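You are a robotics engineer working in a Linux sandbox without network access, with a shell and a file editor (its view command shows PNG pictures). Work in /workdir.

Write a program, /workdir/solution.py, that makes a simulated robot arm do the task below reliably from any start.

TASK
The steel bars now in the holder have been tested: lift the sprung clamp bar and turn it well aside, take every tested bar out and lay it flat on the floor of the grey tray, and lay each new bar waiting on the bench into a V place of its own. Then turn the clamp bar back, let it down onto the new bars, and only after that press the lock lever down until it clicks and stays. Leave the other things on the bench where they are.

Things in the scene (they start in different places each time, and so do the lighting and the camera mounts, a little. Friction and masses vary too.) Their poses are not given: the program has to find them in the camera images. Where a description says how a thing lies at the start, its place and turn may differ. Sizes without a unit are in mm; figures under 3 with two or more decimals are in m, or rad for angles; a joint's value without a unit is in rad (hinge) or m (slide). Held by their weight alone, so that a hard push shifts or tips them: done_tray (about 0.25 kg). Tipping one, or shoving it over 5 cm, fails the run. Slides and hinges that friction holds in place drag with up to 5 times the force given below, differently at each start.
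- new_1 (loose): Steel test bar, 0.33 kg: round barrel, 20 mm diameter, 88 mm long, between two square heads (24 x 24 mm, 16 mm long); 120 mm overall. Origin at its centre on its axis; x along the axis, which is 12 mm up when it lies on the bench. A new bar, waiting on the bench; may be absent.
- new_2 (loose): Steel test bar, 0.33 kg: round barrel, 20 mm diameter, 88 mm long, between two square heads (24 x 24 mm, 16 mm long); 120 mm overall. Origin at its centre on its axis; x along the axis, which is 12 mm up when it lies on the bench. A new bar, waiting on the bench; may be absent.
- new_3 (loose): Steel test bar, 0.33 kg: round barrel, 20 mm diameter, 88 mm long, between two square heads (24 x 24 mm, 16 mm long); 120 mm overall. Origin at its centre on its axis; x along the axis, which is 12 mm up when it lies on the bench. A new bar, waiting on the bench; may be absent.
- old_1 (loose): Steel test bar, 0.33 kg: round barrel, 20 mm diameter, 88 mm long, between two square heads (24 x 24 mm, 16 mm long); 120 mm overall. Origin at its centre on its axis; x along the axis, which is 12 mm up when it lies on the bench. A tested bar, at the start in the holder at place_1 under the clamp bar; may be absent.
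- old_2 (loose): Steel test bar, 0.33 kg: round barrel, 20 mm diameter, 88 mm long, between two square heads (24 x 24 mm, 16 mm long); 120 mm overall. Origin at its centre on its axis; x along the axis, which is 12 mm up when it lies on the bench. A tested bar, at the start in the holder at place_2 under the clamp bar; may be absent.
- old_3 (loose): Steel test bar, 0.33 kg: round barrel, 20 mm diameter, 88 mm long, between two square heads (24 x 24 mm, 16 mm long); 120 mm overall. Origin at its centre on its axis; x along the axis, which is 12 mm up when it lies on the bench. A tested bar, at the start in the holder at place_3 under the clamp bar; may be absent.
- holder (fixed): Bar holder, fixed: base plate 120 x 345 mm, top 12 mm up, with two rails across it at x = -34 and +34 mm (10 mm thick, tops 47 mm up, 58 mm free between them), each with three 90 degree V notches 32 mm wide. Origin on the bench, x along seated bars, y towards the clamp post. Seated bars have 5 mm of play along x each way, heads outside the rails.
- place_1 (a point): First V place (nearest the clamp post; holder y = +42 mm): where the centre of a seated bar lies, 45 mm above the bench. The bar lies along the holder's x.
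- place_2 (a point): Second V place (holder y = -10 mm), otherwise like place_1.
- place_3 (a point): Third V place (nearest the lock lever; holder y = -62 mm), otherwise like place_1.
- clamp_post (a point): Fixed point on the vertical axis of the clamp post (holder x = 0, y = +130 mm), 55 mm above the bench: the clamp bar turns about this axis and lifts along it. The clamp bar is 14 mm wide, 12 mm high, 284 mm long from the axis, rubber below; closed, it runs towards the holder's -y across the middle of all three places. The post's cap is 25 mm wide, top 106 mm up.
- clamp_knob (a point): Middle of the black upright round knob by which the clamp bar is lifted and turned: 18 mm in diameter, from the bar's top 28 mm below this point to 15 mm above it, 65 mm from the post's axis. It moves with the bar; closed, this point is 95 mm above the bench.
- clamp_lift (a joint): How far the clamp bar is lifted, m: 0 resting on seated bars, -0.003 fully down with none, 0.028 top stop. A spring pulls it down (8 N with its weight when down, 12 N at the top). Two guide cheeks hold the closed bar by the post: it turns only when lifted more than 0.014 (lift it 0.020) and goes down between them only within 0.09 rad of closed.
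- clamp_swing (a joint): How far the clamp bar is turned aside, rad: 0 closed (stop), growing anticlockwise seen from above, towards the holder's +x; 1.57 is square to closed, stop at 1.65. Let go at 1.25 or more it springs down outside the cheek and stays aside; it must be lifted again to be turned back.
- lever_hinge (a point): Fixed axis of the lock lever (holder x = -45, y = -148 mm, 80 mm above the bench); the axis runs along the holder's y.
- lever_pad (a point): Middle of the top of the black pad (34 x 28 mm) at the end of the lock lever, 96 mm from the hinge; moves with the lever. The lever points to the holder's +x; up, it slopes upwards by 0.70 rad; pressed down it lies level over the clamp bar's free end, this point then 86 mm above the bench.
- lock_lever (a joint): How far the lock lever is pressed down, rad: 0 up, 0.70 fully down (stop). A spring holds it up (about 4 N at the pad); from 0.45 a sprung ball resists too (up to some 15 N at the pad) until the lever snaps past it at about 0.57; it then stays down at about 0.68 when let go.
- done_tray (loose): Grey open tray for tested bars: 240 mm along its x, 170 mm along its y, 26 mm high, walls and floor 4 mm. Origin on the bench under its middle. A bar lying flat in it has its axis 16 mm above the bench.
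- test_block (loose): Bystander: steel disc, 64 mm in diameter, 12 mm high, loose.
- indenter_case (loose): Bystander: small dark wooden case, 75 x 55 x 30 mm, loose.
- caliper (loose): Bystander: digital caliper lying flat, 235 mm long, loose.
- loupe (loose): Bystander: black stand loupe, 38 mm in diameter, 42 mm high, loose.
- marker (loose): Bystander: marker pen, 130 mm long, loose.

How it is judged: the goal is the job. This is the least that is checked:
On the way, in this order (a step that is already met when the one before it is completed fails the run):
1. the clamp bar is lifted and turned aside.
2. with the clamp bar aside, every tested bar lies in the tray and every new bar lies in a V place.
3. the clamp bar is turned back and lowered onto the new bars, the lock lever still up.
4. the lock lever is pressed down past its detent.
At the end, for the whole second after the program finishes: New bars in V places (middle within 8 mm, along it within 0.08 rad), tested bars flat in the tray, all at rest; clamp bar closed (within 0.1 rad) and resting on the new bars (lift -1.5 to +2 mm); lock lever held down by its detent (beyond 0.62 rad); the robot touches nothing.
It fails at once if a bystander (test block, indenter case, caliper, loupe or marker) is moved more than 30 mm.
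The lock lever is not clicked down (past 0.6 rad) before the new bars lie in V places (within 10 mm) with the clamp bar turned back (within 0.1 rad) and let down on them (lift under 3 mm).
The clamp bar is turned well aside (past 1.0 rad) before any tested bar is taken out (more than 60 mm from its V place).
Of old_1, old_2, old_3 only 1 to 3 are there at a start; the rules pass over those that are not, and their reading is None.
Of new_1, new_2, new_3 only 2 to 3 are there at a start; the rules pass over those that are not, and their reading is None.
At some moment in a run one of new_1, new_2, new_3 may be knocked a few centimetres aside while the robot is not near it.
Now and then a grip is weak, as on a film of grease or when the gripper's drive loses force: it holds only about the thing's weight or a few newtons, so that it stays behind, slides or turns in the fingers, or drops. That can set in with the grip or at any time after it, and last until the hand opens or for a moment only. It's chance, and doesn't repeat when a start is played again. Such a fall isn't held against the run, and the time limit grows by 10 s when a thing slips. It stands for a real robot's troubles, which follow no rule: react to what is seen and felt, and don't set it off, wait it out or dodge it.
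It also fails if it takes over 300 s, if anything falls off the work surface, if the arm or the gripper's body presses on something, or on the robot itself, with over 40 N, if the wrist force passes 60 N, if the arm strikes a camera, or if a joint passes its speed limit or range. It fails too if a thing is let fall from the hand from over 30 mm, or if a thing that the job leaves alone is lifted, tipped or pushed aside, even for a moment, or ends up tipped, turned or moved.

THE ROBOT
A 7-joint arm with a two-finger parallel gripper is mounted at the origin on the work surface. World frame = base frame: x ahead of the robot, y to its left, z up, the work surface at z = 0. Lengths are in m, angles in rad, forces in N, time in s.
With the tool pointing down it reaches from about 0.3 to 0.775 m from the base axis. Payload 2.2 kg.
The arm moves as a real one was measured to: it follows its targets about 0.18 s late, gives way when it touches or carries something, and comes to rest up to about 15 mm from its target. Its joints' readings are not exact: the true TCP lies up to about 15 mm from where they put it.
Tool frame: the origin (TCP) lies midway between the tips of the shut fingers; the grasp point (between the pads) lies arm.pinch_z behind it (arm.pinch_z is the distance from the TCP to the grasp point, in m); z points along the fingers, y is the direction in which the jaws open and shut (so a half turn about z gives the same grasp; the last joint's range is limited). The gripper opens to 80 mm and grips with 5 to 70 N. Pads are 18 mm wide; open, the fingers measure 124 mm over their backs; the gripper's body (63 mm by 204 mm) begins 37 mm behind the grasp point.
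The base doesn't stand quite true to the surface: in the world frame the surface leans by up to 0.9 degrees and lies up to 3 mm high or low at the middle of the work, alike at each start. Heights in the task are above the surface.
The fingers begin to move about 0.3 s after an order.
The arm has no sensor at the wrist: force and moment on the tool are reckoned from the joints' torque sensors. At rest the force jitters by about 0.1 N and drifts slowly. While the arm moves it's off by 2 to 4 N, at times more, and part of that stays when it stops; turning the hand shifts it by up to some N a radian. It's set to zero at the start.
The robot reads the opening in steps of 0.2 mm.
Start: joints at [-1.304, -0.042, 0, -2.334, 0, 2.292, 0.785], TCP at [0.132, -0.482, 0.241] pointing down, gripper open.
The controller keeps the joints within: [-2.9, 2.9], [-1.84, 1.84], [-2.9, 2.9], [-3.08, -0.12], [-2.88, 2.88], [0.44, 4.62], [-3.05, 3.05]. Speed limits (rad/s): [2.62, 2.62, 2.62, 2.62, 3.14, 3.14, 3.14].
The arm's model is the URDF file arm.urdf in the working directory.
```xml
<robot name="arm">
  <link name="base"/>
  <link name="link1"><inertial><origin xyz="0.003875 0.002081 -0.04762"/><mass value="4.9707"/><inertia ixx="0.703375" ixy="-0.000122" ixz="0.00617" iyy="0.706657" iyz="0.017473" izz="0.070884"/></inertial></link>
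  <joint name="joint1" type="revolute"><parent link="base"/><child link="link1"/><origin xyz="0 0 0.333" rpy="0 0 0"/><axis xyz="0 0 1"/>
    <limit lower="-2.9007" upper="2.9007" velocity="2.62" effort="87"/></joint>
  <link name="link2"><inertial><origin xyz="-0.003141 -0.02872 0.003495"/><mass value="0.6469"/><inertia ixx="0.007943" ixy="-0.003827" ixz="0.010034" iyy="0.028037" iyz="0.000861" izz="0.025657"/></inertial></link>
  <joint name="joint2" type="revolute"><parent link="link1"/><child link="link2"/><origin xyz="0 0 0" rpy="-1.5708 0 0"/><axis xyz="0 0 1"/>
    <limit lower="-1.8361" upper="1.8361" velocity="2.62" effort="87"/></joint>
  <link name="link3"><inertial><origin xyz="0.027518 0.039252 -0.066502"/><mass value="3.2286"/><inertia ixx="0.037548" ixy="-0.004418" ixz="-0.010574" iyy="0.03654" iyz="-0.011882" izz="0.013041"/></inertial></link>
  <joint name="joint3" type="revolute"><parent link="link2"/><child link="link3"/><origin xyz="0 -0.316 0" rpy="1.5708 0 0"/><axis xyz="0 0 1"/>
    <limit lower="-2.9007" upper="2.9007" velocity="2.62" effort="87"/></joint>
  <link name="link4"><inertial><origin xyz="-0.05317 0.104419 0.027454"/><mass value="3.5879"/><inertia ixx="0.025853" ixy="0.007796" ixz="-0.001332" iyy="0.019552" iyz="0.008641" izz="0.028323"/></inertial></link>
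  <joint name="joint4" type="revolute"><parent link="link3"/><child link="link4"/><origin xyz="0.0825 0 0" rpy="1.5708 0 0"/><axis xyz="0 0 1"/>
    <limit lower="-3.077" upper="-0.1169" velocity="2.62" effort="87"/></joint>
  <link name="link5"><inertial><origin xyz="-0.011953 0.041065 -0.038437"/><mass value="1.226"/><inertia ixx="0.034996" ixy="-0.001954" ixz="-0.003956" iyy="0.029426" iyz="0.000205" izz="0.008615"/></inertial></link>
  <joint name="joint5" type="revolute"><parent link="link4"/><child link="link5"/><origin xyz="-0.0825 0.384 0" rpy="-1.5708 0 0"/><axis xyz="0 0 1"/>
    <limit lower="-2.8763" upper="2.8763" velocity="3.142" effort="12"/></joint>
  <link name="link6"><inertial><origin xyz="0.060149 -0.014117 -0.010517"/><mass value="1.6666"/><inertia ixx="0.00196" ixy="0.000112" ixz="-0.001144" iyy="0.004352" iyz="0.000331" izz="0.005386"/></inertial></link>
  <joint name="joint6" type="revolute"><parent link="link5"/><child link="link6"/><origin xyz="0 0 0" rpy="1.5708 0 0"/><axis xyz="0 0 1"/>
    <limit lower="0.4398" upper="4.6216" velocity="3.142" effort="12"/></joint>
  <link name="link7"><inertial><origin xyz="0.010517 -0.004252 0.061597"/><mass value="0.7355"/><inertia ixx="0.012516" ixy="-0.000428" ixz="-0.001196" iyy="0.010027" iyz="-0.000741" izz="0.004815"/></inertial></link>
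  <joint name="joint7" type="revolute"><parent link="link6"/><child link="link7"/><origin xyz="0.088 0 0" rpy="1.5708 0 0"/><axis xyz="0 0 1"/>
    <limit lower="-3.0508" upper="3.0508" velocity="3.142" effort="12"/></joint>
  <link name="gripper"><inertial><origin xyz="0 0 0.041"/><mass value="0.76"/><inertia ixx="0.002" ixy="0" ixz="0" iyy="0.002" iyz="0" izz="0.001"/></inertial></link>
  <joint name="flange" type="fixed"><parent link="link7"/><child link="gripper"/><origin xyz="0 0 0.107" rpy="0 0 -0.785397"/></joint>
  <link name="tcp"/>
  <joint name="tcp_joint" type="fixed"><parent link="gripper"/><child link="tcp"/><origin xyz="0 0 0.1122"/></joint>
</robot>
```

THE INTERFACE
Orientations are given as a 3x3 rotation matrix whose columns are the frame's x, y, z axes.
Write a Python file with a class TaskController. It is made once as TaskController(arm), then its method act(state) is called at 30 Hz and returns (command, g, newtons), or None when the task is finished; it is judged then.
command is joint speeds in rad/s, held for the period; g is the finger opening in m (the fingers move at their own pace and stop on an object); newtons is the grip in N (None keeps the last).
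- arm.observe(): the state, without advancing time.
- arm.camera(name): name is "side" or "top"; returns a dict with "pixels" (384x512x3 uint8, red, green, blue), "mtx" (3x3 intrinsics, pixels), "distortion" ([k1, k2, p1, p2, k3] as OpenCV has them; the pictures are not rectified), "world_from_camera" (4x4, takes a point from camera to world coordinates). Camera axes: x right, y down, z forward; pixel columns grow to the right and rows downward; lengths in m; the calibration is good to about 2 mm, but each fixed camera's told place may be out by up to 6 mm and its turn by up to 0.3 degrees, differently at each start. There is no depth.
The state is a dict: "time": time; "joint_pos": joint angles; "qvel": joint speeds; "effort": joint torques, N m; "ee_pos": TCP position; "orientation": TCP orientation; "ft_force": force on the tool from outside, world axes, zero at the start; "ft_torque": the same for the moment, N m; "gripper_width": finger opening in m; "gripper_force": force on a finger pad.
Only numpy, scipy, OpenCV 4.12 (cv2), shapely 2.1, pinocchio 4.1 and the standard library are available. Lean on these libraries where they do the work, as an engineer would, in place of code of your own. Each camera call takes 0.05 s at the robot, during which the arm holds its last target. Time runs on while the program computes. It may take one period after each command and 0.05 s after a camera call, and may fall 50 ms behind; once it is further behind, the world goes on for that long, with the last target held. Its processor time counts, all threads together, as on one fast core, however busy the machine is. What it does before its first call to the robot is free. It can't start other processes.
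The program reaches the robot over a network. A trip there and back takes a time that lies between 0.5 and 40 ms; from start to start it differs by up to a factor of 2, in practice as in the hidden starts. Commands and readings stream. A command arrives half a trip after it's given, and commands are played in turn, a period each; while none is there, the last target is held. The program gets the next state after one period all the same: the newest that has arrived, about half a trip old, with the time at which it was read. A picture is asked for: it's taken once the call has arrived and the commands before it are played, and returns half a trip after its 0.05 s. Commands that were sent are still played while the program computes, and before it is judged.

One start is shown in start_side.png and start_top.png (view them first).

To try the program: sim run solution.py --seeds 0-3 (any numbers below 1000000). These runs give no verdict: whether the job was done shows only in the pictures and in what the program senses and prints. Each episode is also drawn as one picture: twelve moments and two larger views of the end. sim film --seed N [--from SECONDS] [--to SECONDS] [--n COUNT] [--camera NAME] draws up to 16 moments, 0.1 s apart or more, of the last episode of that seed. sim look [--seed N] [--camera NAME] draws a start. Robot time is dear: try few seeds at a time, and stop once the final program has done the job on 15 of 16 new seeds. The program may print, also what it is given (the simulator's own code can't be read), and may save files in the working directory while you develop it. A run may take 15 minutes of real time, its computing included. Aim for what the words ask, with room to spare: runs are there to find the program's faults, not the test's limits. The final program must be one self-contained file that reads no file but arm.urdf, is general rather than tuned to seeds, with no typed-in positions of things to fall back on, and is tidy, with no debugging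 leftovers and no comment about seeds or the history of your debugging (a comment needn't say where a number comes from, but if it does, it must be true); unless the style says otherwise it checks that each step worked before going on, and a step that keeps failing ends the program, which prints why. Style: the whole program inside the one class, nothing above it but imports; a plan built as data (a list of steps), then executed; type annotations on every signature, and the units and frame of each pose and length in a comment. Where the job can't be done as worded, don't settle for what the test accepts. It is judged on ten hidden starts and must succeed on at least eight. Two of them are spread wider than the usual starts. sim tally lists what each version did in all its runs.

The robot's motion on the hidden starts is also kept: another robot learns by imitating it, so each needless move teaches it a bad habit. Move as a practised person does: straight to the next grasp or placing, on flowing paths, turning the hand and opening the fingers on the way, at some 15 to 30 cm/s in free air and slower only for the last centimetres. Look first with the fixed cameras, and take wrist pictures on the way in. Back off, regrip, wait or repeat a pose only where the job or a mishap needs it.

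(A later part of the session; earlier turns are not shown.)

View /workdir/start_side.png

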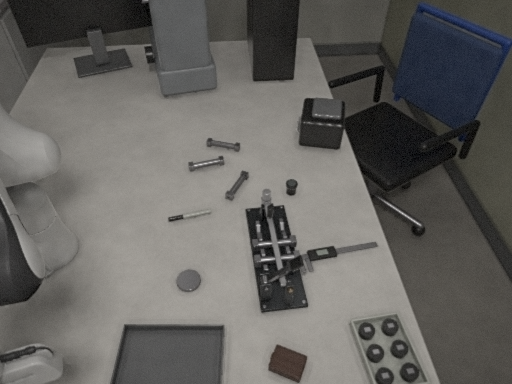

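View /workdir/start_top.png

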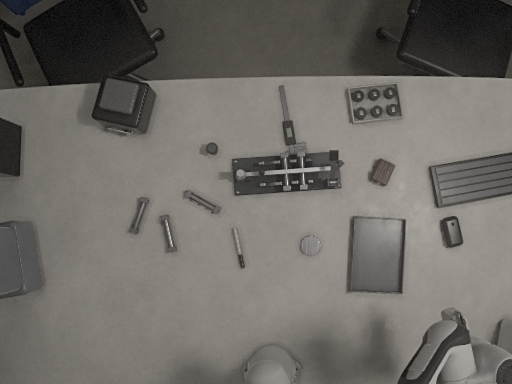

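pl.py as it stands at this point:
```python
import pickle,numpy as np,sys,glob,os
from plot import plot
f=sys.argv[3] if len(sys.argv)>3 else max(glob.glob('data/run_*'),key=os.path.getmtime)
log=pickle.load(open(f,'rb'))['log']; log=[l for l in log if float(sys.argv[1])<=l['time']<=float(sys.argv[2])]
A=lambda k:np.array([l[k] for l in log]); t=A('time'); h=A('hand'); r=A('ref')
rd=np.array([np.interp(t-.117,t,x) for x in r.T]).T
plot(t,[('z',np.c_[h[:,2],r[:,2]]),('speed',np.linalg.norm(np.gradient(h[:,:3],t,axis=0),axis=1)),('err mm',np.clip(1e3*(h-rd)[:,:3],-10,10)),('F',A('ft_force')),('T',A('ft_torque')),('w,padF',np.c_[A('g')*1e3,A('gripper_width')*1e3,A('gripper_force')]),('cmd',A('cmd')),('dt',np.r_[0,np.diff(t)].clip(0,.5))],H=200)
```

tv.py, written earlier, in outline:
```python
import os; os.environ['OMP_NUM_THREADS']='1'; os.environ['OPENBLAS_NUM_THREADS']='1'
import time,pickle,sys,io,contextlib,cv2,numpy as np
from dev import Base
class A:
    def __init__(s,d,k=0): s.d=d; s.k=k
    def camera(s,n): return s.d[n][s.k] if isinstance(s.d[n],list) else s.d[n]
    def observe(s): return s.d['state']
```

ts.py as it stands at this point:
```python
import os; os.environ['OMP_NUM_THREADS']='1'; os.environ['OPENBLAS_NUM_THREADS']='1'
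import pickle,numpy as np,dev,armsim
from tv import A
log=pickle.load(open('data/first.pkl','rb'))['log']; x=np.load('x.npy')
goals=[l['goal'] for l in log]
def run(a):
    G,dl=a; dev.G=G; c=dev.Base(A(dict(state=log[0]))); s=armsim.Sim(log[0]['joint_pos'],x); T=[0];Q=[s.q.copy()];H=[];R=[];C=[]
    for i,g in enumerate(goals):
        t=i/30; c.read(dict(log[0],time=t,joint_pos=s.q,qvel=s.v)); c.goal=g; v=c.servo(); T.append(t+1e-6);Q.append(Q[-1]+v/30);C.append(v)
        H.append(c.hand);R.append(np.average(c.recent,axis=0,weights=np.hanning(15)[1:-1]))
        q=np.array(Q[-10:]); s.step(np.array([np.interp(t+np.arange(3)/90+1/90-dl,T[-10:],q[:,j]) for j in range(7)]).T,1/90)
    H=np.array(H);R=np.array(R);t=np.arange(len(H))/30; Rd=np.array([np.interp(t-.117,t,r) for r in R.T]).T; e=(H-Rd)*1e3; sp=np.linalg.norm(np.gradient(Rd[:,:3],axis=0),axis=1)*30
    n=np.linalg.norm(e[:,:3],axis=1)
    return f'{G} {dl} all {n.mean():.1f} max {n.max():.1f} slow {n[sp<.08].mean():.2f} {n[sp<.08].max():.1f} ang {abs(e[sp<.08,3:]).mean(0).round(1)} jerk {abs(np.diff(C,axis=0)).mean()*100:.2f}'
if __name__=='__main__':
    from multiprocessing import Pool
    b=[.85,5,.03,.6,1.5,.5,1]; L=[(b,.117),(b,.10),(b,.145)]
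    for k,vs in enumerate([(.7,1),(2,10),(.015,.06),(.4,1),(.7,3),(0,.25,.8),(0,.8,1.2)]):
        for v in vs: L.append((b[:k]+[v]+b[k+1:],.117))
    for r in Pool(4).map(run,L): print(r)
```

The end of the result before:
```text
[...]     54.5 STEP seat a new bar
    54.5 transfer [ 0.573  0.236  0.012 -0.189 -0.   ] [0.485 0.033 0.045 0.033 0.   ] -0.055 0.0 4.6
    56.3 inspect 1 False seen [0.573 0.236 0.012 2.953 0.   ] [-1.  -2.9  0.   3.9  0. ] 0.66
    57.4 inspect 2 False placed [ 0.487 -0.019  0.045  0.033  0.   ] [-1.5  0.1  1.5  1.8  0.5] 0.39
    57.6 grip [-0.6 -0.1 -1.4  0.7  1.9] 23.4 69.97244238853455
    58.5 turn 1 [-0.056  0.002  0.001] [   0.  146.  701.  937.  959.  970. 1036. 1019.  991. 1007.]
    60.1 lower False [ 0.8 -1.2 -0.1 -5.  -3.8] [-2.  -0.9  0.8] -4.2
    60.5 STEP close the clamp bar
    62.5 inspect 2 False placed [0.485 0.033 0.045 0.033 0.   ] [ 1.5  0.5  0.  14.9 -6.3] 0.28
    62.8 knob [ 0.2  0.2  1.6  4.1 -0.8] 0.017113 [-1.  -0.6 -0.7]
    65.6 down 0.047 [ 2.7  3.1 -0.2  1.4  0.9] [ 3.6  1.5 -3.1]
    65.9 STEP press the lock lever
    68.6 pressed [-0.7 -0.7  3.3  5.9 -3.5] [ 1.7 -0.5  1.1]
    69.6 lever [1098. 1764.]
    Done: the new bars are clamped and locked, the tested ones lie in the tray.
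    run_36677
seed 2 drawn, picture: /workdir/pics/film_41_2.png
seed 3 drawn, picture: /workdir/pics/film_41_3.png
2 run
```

View /workdir/pics/film_41_2.png

```bash
cd /workdir; python pl.py 44 69 data/run_39379.pkl; cat > sh.py <<'E'
import os; os.environ['OMP_NUM_THREADS']='1'
import pickle,numpy as np,cv2,sys
from dev import Base
from tv import A
def setup(f):
    d=pickle.load(open(f,'rb')); S=d['shots']
    c=Base(A(dict(state=S[0]['state'],top=S[0]['shot'],side=S[1]['shot']))); c.note=lambda *a:None; c.find_scene(); return c,d
def view(c,s,st='state'):
    c.arm=A({'state':s[st],s['name']:s['shot']}); c.shift=s['shift']; c.goal=s['hand']; c.swing=s['swing']
    for b,(p,t) in zip(c.bars,s['bars']): b.pose,b.state=p,t
    return c.look(s['name'])
if __name__=='__main__':
    c,d=setup(sys.argv[1]); ims=[]
    for s in d['shots']:
        if not float(sys.argv[2])<=s['state']['time']<=float(sys.argv[3]): continue
        if len(sys.argv)>4 and (s['name']!='side' or abs(s['state']['qvel']).max()<.1): continue
        v=view(c,s); u=c.project(v,c.hand[:3]); k=3
        im=cv2.cvtColor(cv2.resize(cv2.getRectSubPix(v.image[...,0].copy(),(130,130),u),None,fx=k,fy=k,interpolation=cv2.INTER_CUBIC).clip(0,255).astype(np.uint8),cv2.COLOR_GRAY2BGR)
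        h=cv2.resize(cv2.getRectSubPix(v.hidden*255,(130,130),u),None,fx=k,fy=k)>127
        cv2.drawContours(im,cv2.findContours(h.astype(np.uint8),1,1)[0],-1,(0,255,0))
        for st,col in(('before',(255,0,0)),('state',(0,0,255))):
            c.read(s[st]); P=c.apply(c.frame(c.hand),[(x,0,0) for x in(-.11,-.06,0,.06,.11)])
            for p in P: cv2.circle(im,((c.project(v,p)-u)*k+194.5).astype(int),2,col,-1)
        cv2.putText(im,'%.1f %s %.3f'%(s['state']['time'],s['name'],s['state']['time']-s['before']['time']),(4,14),0,.5,(0,255,255)); ims.append(im)
    ims+=[ims[0]*0]*(-len(ims)%5); cv2.imwrite('z.png',np.vstack([np.hstack(ims[i:i+5]) for i in range(0,len(ims),5)]))
E
python sh.py data/run_39379.pkl 10 60 m
```

View /workdir/p.png

View /workdir/z.png

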